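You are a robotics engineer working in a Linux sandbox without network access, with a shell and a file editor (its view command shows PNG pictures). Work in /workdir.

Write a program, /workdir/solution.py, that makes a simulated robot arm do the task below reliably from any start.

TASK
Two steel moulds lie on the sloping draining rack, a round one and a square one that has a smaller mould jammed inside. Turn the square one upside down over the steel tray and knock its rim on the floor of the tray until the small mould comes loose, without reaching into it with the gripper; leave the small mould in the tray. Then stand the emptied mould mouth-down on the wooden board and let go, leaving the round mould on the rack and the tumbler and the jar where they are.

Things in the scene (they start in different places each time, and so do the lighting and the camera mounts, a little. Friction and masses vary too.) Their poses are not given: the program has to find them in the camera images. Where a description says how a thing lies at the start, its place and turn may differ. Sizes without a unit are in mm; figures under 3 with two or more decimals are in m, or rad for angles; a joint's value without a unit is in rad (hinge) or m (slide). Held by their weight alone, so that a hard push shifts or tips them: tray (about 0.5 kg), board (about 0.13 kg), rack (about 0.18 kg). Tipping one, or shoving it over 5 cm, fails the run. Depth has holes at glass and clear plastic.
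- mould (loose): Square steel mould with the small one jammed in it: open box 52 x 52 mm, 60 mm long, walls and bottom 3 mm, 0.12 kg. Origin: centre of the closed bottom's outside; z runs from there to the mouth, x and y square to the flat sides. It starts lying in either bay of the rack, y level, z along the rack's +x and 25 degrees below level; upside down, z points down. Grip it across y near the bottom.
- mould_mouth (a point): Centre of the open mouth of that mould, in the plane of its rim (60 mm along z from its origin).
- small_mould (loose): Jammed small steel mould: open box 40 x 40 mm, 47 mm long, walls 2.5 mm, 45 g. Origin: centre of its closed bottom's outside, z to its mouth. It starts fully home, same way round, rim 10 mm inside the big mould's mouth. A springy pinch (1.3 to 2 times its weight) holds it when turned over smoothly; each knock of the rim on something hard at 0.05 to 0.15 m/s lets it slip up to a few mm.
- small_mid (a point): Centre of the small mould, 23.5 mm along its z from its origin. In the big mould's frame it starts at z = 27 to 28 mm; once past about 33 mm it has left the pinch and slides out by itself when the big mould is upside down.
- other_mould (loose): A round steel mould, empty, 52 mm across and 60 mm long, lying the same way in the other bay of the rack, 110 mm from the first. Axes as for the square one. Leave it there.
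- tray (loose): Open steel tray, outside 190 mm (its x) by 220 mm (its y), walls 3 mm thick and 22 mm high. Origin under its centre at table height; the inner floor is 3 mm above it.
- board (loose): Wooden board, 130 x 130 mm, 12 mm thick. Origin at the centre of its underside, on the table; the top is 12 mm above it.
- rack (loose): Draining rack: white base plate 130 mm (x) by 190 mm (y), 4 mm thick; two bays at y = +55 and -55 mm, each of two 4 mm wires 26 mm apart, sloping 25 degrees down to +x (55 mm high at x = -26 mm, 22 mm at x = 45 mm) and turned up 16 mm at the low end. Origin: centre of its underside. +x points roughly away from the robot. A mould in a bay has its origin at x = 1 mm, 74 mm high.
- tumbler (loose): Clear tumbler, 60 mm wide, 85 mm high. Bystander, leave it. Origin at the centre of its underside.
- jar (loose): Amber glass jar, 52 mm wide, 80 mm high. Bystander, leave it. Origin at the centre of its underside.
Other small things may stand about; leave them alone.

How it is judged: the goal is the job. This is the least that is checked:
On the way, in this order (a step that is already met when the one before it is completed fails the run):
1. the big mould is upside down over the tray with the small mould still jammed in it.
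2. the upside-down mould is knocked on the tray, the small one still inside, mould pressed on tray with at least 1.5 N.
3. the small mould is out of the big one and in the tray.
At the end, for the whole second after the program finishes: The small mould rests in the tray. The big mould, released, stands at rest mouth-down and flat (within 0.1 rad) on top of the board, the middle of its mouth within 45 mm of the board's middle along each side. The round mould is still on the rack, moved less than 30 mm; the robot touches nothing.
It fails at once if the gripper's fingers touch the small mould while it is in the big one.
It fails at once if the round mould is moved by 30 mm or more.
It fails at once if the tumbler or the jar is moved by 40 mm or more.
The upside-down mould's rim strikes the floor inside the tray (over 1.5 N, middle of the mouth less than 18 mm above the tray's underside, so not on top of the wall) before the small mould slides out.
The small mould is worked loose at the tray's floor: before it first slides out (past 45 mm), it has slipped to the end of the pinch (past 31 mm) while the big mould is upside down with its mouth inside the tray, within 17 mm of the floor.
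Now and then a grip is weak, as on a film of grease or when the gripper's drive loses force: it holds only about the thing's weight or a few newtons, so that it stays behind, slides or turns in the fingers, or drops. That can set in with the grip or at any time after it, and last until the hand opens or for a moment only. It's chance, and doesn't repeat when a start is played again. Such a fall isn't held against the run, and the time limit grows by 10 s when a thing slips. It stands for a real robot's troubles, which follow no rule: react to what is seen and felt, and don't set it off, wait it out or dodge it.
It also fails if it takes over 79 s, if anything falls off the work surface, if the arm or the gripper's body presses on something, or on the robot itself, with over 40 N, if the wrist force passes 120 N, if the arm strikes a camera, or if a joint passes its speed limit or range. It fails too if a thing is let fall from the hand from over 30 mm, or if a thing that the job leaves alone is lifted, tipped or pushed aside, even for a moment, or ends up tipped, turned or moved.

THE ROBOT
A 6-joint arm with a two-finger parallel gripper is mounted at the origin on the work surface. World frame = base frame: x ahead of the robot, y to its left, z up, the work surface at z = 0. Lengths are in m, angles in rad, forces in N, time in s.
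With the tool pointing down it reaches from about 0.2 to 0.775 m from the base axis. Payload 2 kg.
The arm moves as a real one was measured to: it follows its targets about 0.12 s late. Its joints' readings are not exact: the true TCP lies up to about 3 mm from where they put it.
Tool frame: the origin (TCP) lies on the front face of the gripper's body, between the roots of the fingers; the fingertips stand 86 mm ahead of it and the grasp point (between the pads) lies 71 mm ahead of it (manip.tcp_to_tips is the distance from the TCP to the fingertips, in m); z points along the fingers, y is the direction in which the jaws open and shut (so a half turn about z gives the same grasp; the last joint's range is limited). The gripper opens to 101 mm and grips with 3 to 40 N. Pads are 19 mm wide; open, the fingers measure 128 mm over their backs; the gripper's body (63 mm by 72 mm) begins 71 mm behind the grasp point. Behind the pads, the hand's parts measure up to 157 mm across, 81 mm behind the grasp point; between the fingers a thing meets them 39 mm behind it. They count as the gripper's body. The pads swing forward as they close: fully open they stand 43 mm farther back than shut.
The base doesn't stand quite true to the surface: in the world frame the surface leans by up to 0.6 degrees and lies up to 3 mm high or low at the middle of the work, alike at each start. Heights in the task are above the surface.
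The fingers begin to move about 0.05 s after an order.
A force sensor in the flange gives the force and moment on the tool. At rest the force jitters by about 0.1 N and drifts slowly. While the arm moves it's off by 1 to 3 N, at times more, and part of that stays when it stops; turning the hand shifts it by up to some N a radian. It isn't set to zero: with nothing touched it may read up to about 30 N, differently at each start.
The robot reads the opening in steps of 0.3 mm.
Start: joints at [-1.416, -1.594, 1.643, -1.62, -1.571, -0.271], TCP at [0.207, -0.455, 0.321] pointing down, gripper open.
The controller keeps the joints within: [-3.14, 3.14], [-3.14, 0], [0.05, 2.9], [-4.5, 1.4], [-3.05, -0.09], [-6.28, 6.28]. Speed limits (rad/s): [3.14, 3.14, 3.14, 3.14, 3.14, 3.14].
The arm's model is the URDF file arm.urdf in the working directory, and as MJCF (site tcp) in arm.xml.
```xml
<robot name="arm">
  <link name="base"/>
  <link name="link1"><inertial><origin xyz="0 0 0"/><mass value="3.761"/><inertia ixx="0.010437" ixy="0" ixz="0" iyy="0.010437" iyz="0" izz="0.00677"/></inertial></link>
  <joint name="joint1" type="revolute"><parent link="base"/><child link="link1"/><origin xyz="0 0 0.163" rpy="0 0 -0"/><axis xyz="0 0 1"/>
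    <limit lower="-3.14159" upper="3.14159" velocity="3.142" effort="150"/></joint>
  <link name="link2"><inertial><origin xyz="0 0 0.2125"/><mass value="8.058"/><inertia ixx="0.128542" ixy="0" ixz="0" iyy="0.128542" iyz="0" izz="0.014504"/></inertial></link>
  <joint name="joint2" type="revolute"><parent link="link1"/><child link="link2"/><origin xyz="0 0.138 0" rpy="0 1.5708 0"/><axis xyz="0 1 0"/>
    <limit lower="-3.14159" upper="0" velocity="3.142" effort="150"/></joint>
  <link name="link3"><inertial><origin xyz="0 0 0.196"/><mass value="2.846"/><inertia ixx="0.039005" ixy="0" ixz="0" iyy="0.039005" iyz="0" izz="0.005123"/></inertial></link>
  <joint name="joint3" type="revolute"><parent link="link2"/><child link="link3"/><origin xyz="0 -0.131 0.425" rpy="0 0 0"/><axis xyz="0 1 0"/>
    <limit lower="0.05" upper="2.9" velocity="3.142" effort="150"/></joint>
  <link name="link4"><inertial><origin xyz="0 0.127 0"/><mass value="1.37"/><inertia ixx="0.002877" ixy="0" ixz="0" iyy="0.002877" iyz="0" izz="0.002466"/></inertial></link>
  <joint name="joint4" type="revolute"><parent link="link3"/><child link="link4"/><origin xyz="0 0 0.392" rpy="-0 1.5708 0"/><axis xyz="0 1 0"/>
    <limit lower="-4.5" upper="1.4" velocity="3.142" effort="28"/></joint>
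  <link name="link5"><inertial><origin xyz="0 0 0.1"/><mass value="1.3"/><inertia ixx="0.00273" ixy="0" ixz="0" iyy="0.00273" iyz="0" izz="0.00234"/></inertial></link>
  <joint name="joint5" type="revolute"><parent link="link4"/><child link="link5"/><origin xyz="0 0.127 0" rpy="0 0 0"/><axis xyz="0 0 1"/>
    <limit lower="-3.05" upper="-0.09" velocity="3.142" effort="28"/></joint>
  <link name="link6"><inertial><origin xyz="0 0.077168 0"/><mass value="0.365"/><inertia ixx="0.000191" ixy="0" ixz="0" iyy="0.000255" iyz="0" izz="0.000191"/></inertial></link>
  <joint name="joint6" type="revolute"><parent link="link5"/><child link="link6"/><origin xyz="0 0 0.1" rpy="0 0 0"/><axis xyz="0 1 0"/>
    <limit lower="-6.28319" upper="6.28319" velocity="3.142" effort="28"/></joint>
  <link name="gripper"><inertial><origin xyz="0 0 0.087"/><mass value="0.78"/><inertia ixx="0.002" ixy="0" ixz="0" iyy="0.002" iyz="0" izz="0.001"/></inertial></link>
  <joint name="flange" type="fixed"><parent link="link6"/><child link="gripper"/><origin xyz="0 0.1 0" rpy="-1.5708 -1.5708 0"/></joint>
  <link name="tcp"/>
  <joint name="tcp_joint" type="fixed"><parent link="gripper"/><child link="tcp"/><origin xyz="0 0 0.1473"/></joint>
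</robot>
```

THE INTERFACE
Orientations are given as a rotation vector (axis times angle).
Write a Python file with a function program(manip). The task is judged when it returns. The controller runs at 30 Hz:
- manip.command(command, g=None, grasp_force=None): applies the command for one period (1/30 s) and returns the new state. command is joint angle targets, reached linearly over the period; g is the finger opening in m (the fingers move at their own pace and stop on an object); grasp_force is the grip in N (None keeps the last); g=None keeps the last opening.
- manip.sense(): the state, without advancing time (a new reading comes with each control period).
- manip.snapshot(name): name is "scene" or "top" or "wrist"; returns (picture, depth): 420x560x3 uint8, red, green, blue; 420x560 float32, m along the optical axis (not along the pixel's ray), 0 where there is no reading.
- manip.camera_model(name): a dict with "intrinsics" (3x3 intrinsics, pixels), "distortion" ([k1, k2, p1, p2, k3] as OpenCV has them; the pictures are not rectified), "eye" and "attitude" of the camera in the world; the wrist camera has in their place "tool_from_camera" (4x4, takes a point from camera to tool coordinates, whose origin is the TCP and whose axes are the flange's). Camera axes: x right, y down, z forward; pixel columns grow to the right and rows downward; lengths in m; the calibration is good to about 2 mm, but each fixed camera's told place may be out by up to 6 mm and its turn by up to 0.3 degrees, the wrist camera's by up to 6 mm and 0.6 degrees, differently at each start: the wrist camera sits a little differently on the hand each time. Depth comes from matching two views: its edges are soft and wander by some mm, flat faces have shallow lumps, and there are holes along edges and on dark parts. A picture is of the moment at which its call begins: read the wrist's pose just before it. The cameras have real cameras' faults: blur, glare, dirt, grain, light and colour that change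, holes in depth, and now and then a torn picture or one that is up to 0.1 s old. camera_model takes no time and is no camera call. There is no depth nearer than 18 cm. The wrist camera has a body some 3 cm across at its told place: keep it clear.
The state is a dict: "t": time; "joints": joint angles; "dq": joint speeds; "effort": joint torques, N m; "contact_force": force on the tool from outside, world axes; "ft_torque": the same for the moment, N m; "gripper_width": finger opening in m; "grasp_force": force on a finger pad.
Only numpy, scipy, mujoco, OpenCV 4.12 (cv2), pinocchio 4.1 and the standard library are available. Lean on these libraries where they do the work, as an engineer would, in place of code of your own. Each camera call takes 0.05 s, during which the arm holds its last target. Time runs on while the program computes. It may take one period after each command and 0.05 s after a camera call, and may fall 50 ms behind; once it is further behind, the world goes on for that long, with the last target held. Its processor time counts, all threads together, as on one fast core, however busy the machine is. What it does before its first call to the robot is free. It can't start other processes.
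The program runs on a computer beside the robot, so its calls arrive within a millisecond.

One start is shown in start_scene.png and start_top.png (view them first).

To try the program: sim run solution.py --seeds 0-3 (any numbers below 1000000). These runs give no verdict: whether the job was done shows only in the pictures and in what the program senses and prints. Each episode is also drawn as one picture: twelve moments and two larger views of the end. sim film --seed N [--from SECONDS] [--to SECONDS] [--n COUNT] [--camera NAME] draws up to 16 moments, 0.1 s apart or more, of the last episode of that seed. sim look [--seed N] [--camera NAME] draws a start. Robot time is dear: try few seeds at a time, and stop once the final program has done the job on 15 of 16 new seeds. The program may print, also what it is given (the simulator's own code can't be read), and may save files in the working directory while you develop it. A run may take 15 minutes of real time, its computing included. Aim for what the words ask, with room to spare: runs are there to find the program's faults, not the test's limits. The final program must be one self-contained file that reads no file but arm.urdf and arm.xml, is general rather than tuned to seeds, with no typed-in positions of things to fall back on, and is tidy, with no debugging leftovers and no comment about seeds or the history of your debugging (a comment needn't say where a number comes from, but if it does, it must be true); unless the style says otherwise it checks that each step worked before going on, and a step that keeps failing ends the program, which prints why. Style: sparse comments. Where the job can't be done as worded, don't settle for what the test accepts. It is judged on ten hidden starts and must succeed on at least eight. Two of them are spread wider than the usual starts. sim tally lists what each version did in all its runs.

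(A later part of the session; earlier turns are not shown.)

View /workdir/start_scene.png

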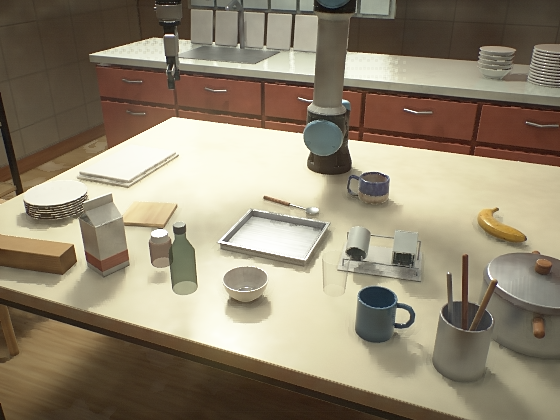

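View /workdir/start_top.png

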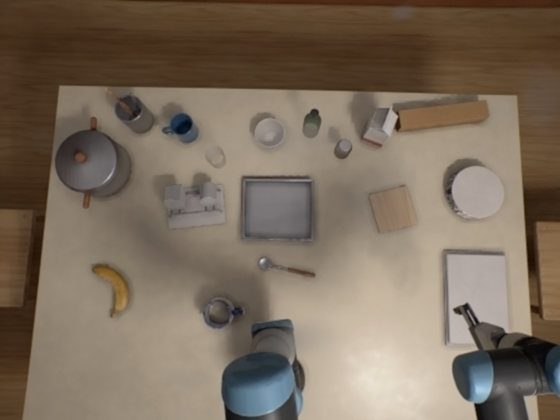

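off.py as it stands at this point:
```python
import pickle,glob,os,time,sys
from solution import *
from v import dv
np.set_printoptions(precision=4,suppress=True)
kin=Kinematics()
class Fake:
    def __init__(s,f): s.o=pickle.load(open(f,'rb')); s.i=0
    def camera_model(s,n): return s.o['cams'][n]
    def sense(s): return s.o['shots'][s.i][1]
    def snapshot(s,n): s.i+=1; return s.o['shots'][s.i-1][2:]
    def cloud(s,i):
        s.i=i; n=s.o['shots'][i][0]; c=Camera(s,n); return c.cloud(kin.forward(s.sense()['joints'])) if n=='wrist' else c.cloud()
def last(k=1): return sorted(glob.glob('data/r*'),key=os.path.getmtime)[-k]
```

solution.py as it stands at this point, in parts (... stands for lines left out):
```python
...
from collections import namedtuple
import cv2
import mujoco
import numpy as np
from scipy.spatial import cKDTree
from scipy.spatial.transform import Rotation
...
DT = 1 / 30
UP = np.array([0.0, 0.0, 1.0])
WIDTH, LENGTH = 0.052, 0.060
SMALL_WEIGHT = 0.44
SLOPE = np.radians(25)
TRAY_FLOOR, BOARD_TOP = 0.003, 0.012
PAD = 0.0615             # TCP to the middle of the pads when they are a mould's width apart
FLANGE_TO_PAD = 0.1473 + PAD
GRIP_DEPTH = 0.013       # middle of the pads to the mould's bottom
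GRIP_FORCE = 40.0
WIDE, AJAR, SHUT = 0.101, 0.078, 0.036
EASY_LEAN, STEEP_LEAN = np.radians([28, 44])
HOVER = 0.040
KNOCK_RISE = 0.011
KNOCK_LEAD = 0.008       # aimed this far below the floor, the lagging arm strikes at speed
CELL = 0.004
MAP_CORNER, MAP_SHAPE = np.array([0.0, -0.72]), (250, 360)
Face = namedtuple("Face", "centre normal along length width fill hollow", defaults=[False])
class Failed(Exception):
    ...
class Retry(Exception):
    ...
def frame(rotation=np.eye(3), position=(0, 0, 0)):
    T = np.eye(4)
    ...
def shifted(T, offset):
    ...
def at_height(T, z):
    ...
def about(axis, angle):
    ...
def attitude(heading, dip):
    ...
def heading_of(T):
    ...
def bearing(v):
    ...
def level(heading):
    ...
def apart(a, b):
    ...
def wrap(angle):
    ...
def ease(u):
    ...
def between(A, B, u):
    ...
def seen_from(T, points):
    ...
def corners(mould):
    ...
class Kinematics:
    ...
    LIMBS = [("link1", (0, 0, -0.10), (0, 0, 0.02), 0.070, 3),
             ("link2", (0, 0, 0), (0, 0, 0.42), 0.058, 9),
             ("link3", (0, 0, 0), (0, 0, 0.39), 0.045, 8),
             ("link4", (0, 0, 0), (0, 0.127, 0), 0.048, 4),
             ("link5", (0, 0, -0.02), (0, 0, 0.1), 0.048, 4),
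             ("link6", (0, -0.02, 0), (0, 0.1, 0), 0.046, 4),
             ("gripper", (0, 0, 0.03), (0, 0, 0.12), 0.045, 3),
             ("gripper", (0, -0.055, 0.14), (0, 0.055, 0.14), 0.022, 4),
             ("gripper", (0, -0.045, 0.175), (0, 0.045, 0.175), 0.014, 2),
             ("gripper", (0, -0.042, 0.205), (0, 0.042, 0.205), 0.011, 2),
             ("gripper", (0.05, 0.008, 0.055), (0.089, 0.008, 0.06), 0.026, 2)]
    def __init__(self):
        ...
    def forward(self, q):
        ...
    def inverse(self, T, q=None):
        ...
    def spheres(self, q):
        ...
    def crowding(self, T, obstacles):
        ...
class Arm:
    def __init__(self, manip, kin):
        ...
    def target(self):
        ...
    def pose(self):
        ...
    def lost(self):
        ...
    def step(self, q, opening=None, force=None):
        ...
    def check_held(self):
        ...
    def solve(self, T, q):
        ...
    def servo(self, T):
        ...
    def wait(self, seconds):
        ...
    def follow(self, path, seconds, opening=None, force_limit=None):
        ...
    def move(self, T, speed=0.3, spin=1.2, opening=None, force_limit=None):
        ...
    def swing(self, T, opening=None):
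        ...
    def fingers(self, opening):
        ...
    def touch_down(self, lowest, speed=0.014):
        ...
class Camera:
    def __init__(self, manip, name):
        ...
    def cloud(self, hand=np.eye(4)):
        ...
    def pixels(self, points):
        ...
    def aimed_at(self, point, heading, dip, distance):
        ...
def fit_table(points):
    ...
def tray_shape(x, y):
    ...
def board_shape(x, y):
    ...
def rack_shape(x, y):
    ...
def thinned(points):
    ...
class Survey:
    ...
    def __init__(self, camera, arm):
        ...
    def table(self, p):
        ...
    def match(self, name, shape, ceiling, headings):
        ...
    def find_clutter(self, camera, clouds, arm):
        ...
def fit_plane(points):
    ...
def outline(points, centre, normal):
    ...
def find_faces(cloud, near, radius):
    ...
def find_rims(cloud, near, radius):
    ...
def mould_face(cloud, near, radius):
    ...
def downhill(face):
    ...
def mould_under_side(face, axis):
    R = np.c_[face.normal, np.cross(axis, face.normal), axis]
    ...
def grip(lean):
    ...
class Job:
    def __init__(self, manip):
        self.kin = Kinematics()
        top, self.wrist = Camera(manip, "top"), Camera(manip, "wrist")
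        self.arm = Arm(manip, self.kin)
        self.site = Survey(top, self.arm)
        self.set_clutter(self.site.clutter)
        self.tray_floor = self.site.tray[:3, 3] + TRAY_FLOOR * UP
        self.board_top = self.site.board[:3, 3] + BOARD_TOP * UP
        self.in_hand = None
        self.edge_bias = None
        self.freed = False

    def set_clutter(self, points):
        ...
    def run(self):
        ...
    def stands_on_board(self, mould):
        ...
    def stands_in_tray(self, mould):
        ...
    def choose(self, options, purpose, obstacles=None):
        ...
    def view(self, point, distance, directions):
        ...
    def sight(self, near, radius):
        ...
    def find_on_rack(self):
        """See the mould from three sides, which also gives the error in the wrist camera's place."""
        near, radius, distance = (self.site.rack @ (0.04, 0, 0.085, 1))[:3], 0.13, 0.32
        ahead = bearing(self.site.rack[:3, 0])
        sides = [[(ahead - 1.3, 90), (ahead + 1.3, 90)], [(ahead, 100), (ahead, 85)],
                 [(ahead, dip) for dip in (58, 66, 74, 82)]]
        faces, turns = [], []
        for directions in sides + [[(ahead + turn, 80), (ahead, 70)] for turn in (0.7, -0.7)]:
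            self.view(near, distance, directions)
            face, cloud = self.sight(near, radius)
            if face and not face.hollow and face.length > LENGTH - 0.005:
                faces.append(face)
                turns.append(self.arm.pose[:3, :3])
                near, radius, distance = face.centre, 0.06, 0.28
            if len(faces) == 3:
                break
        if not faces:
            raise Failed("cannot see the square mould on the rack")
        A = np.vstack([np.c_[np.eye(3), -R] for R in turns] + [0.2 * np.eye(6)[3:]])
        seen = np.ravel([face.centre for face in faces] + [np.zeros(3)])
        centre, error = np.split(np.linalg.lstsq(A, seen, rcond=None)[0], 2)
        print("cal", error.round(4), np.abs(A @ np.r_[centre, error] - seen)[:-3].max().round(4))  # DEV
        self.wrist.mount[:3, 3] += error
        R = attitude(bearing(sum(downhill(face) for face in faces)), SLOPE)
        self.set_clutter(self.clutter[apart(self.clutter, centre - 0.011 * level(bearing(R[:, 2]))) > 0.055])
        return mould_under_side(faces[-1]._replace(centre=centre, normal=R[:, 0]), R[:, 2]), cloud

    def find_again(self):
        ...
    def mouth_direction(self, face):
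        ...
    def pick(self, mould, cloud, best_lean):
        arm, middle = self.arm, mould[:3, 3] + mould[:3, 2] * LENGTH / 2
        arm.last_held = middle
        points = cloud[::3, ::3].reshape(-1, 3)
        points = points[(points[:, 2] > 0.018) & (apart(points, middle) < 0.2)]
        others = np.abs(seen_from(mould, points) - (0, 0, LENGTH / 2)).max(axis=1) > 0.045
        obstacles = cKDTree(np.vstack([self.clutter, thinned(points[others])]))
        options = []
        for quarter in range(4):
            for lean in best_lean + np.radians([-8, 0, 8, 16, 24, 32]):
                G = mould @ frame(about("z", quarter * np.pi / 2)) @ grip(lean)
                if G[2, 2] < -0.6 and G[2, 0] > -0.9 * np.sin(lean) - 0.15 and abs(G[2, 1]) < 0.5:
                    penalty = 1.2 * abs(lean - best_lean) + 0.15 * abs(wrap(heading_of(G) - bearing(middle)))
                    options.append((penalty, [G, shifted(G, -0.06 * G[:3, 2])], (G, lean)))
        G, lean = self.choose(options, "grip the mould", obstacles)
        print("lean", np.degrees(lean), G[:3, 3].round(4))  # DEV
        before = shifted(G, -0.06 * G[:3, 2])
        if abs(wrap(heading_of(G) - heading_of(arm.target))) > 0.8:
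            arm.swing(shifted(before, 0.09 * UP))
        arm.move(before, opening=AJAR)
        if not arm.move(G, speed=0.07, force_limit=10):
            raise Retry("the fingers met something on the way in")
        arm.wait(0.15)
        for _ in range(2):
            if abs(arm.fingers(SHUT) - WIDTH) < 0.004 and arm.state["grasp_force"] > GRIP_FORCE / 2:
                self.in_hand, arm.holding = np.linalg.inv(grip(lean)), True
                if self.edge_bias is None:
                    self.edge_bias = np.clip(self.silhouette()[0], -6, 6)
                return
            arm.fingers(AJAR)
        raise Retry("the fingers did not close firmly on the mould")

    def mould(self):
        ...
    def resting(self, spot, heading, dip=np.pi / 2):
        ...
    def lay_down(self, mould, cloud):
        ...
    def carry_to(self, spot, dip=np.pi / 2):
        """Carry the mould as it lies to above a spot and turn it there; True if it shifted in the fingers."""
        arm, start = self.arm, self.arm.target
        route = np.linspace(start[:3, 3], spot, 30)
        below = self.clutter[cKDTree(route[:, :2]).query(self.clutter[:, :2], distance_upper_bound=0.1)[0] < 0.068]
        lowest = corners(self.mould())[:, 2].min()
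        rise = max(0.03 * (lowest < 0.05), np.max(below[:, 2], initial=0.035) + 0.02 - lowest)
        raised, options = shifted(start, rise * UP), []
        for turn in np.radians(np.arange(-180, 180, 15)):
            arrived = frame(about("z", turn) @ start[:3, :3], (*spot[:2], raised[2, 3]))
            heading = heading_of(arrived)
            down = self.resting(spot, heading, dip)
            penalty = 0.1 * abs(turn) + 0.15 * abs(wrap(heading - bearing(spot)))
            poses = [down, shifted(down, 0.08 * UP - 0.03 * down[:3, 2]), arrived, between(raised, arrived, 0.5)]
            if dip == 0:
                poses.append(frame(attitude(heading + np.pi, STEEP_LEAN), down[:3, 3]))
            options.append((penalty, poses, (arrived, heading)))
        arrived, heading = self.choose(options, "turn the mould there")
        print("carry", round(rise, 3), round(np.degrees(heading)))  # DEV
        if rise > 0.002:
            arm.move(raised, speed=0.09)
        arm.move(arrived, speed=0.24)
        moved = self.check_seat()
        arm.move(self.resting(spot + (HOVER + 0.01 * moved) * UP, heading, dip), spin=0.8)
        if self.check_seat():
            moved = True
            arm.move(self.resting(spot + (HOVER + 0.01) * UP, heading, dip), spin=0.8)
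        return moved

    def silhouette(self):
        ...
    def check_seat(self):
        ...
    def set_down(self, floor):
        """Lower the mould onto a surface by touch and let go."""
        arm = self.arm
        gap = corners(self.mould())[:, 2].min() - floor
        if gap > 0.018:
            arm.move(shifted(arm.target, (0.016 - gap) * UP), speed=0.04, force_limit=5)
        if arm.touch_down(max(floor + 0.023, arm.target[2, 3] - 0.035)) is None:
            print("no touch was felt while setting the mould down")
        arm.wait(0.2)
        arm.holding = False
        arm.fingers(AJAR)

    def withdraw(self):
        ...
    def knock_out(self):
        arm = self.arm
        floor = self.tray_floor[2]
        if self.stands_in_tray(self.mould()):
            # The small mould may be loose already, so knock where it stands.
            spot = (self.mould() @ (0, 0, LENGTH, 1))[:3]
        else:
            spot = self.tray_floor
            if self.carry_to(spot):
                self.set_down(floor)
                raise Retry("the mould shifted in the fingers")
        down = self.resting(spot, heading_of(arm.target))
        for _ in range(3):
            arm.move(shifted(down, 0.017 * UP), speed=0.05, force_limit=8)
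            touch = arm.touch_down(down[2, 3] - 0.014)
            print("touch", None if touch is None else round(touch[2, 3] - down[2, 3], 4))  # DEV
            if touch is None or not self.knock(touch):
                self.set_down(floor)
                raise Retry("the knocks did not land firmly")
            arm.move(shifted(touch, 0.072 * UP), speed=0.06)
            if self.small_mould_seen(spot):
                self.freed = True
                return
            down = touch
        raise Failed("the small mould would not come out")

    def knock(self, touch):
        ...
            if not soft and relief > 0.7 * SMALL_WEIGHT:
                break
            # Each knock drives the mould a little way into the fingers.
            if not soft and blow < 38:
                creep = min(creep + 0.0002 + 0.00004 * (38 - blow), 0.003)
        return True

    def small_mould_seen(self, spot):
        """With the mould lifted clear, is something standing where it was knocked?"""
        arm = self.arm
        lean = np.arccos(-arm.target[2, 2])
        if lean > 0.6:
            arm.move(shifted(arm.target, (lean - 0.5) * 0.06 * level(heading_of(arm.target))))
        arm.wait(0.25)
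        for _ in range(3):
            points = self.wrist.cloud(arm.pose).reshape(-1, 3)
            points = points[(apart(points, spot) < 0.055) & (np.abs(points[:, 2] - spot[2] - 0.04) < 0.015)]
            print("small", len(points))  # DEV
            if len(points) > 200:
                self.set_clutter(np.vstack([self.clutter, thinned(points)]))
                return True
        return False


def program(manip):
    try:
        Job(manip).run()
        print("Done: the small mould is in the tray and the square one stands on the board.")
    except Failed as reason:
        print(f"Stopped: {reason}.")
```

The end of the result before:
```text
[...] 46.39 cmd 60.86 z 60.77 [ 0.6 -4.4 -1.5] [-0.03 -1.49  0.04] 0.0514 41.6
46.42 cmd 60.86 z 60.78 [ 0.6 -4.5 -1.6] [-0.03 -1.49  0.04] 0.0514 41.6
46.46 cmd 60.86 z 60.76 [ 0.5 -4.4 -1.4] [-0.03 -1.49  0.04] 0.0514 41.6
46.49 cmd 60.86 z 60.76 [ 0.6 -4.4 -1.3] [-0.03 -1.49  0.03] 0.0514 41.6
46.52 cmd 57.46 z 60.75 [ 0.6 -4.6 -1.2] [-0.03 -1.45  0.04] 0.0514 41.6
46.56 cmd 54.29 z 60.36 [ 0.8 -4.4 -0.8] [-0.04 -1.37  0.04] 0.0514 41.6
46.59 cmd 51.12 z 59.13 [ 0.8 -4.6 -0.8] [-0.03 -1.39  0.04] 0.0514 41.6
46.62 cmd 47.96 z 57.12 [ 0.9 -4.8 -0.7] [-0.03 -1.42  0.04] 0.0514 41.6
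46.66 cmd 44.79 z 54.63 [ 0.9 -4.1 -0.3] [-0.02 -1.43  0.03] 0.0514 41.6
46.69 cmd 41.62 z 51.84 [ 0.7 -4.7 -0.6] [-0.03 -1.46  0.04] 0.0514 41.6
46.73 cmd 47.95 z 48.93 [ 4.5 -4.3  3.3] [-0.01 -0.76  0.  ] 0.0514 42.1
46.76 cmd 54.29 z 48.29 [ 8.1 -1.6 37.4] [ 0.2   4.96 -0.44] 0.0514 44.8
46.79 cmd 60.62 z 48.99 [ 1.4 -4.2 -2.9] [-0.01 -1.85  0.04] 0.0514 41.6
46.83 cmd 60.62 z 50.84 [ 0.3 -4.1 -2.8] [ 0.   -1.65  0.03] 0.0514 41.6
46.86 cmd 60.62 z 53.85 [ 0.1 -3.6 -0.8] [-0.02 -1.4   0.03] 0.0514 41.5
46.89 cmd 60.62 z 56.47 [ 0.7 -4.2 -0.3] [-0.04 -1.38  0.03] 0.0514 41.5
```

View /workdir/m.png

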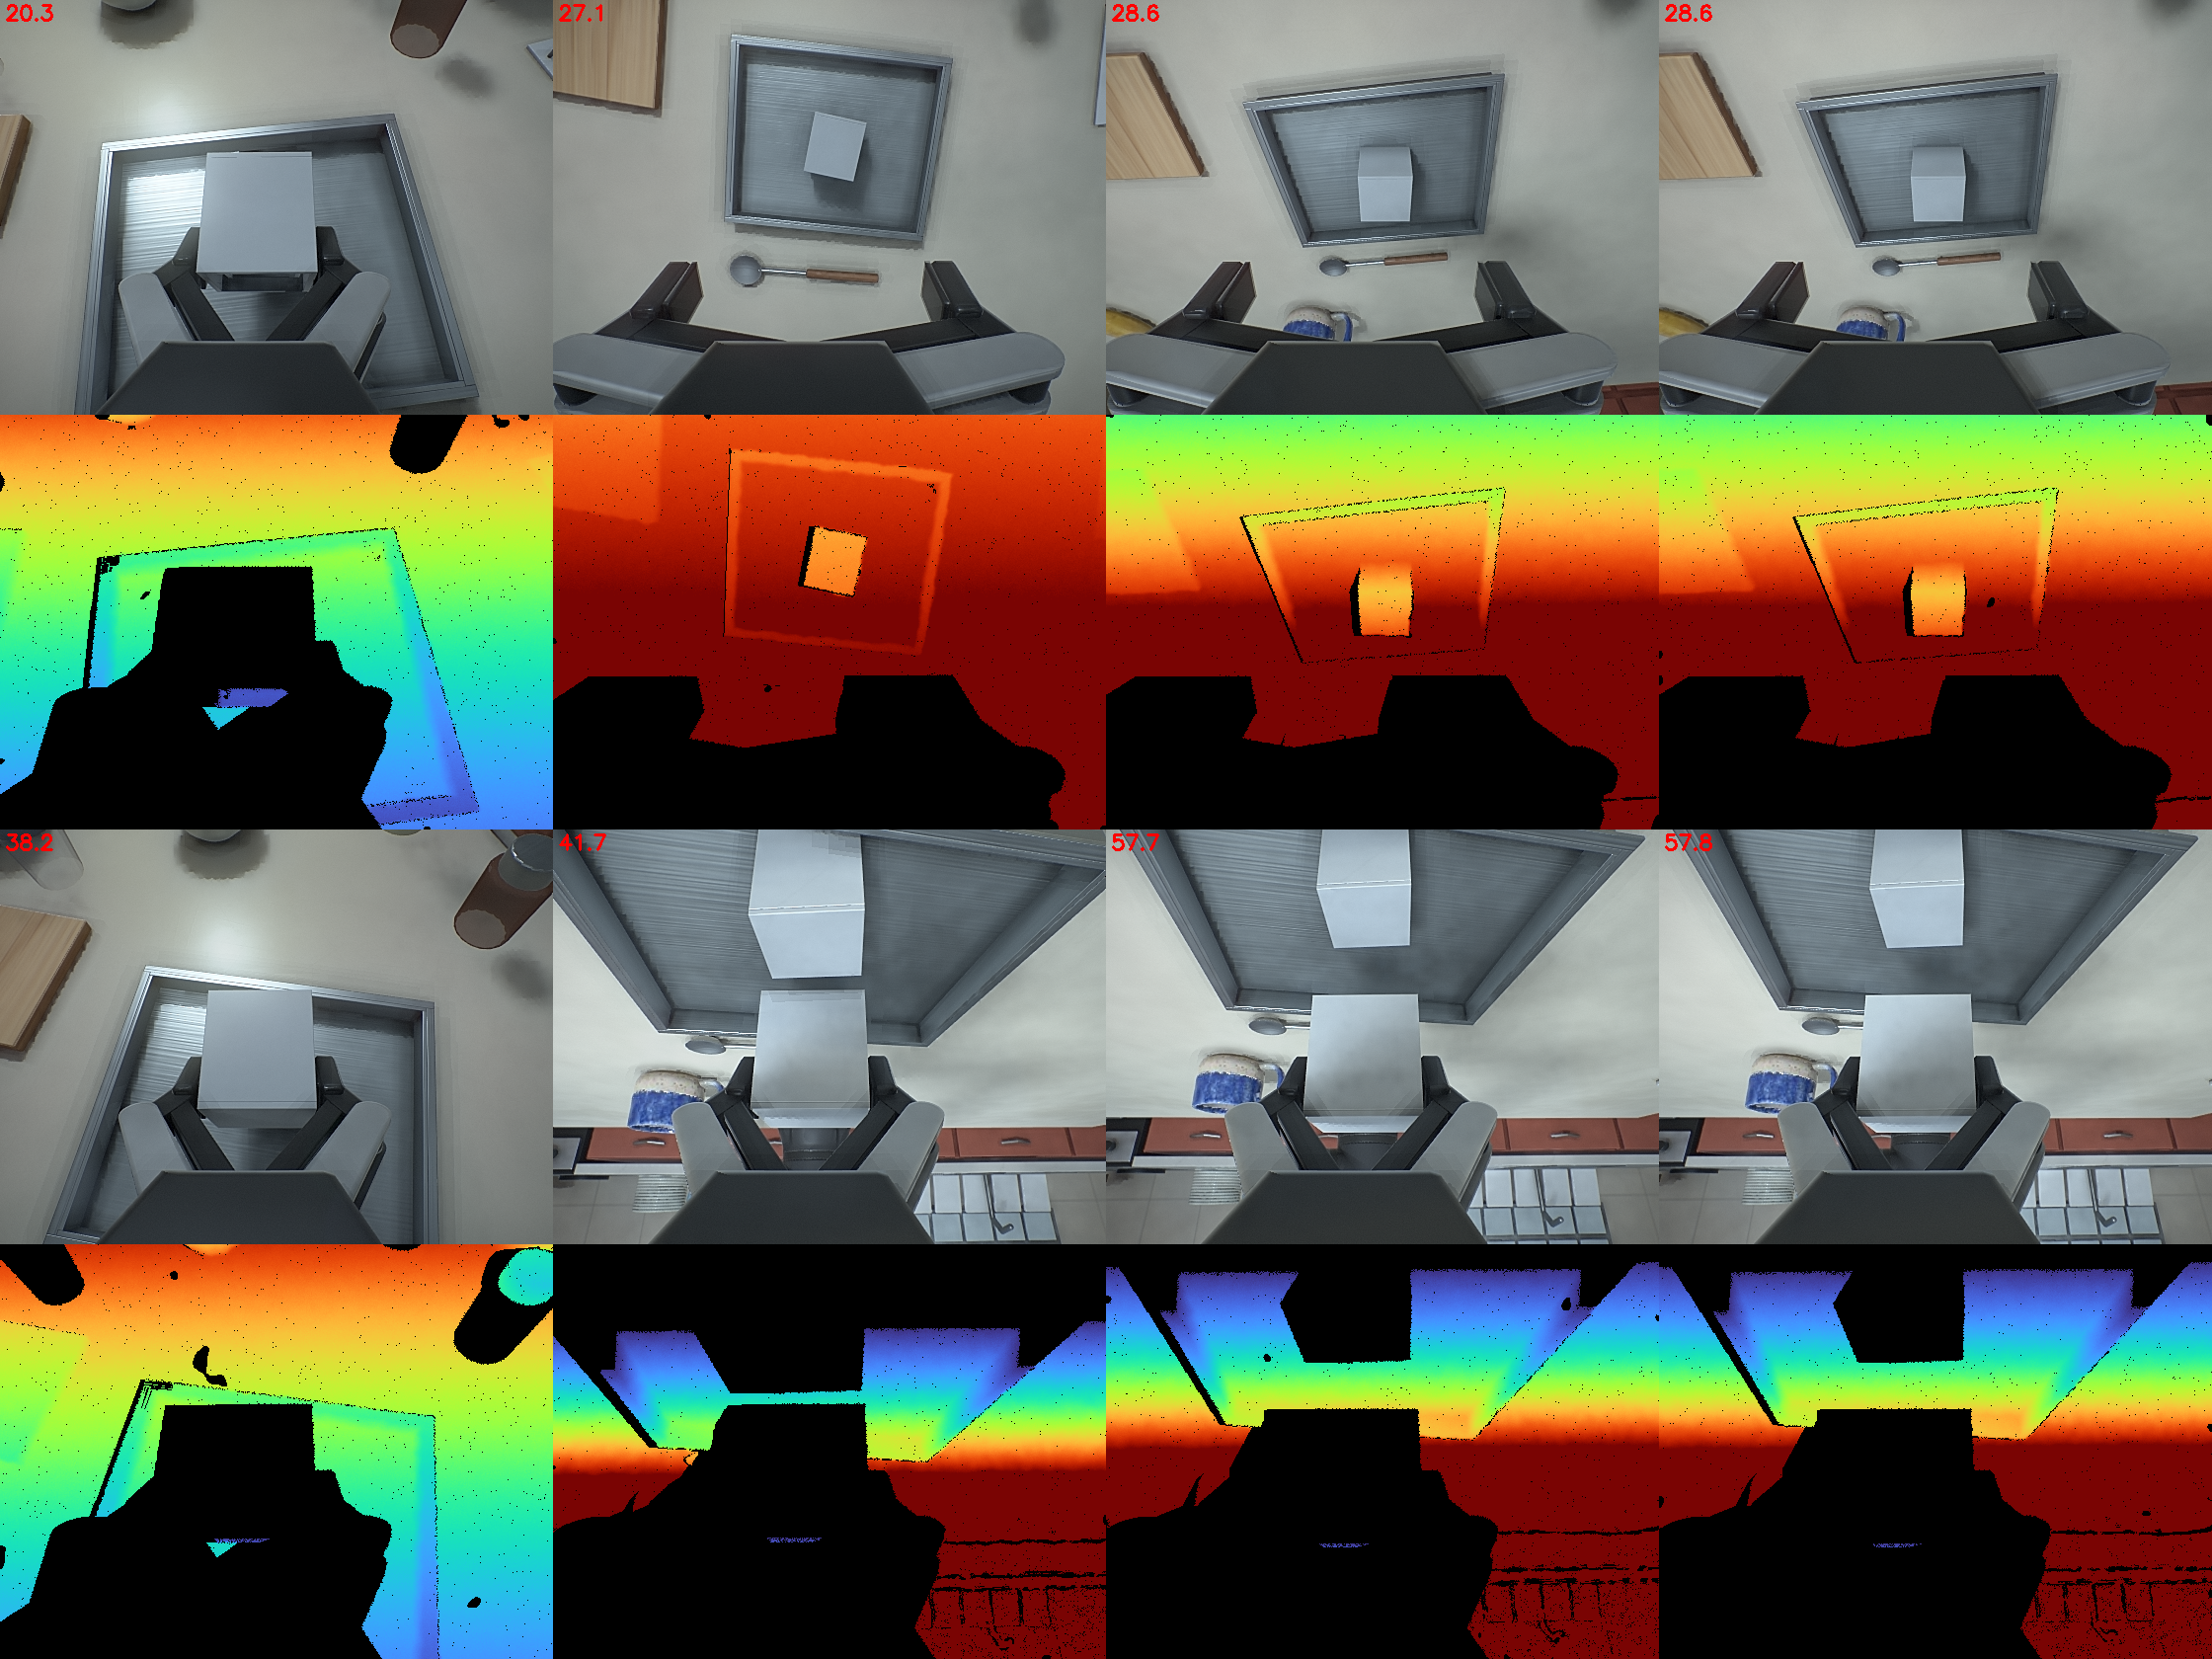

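```bash
cd /workdir; python - <<'E'
s=open('solution.py').read()
def rep(a,b):
    global s
    assert s.count(a)==1,a
    s=s.replace(a,b)
a=s.index("    def small_mould_seen"); b=s.index("def program")
s=s[:a]+'''    def small_mould_in_tray(self):
        """With the mould lifted clear, look under it and, failing that, over the whole tray."""
        arm = self.arm
        lifted = arm.target
        overview = frame(attitude(heading_of(lifted), np.radians(108)), self.tray_floor + 0.19 * UP)
        for T in (lifted, overview):
            if T is overview:
                arm.move(overview)
            arm.wait(0.25)
            points = self.wrist.cloud(arm.pose).reshape(-1, 3)
            points = points[(np.abs(seen_from(self.site.tray, points) - (0, 0, 0.045)) < (0.085, 0.1, 0.013)).all(axis=1)]
            print("small", len(points))  # DEV
            if len(points) > 300:
                self.set_clutter(np.vstack([self.clutter, thinned(points)]))
                return True
        arm.move(lifted)
        return False


'''+s[b:]
rep("self.small_mould_seen(spot)","self.small_mould_in_tray()")
rep("arrived, between(raised, arrived, 0.5)]",'''arrived]
            poses += [between(raised, arrived, u) for u in (0.25, 0.5, 0.75)]''')
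rep('''        gap = corners(self.mould())[:, 2].min() - floor
''','''        gap = corners(self.mould())[:, 2].min() - floor
        lowest = max(floor + 0.023, arm.target[2, 3] - gap - 0.018)
''')
rep("max(floor + 0.023, arm.target[2, 3] - 0.035))","lowest)")
rep('''                    options.append((penalty, [G, shifted(G, -0.06 * G[:3, 2])], (G, lean)))
        G, lean = self''','''                    penalty += 2 * sum(np.abs(G - tried)[:3, :3].max() < 0.2 for tried in self.blocked)
                    before = shifted(G, -0.06 * G[:3, 2])
                    options.append((penalty, [G, before, shifted(before, 0.09 * UP)], (G, before, lean)))
        G, before, lean = self''')
rep('''        before = shifted(G, -0.06 * G[:3, 2])
        if abs(''','''        if abs(''')
rep('''force_limit=10):
''','''force_limit=10):
            self.blocked.append(G)
''')
rep("        self.freed = False\n","        self.blocked = []\n        self.freed = False\n")
rep('''        sides = [[(ahead - 1.3, 90), (ahead + 1.3, 90)], [(ahead, 100), (ahead, 85)],
                 [(ahead, dip) for dip in (58, 66, 74, 82)]]
        faces, turns = [], []
        for directions in sides + [[(ahead + turn, 80), (ahead, 70)] for turn in (0.7, -0.7)]:
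            self.view(near, distance, directions)
''','''        faces, turns = [], []
        for turn, dips in ((-1.3, (90,)), (0, (100, 85, 72)), (0, (58, 66, 74, 82)), (0.7, (80,)), (-0.7, (80,))):
            directions = [(ahead + side * turn, dip) for side in (1, -1) for dip in dips]
            self.view(near, distance, directions + [(bearing(near), 60)])
''')
open('solution.py','w').write(s)
E
cat > reach.py <<'E'
from off import *
import solution,builtins
F=Fake(glob.glob('data/r9_*')[0]); W=Camera(F,'wrist'); rng=np.random.default_rng(0)
solution.print=lambda *a,**k:None
class M:
    def __init__(s): s.q=np.array([-1.416,-1.594,1.643,-1.62,-1.571,-.271]); s.t=0; s.v=0; s.gap=1; s.w=.1; s.low=1
    def sense(s): return dict(t=s.t,joints=s.q,gripper_width=.0515,grasp_force=40,contact_force=np.zeros(3),ft_torque=np.zeros(3))
    def command(s,q,g=None,f=None):
        s.v=max(s.v,abs(q-s.q).max()*30); s.q=q; s.t+=DT; c=kin.spheres(q); i,j=kin.pairs; r=kin.radius
        s.gap=min(s.gap,(np.linalg.norm(c[i]-c[j],axis=1)-r[i]-r[j]).min()); return s.sense()
bad=0;gaps=[]
for k in range(150):
    sg=rng.choice([-1,1]); P=lambda x0,x1,y0,y1:np.array([rng.uniform(x0,x1),rng.uniform(y0,y1),0])
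    rack=P(.3,.66,.15,.46)*[1,sg,1]; tray=P(.38,.72,-.15,.15); board=P(.28,.7,.2,.46)*[1,-sg,1]; h=rng.uniform(-.75,.75)
    if max(map(np.linalg.norm,(rack,board)))>.77: continue
    m=M(); J=Job.__new__(Job); J.kin=kin; J.wrist=W; J.arm=Arm(m,kin)
    S=J.site=Survey.__new__(Survey); S.rack=frame(about('z',h),rack); S.tray=frame(position=tray); S.board=frame(position=board)
    J.set_clutter(np.array([[2.,2,.05]])); J.tray_floor=tray+.003*UP; J.board_top=board+.012*UP; J.blocked=[]; J.freed=False; J.edge_bias=0
    R=attitude(h,SLOPE); c=(S.rack@(.039,rng.choice([-.055,.055]),.085,1))[:3]
    J.sight=lambda n,r:(Face(c,R[:,0],R[:,2],.06,.052,1),np.full((9,9,3),5.)); J.check_seat=lambda:False
    try:
        mo,cl=J.find_on_rack(); J.pick(mo,cl,EASY_LEAN); J.carry_to(J.tray_floor); J.arm.move(shifted(J.arm.target,.032*UP))
        T=J.arm.target; J.arm.move(frame(attitude(heading_of(T),np.radians(108)),J.tray_floor+.19*UP)); J.arm.move(T)
        J.carry_to(J.board_top); J.arm.move(shifted(J.arm.target,-.04*UP)); J.withdraw(); J.view(board+.06*UP,.34,[(bearing(board),d) for d in(80,90,67)])
    except Failed as e: bad+=1; print('FAIL',e,rack,round(h,2),tray,board,round(m.t,1))
    gaps.append((m.gap,m.v,m.t))
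    if m.gap<.012: print('close',m.gap,rack,h)
print(bad,len(gaps),np.min(gaps,0),np.max(gaps,0))
E
python reach.py
```

```text
0 139 [ 0.0219  2.1994 14.4333] [ 0.1146  2.2055 17.8667]
```

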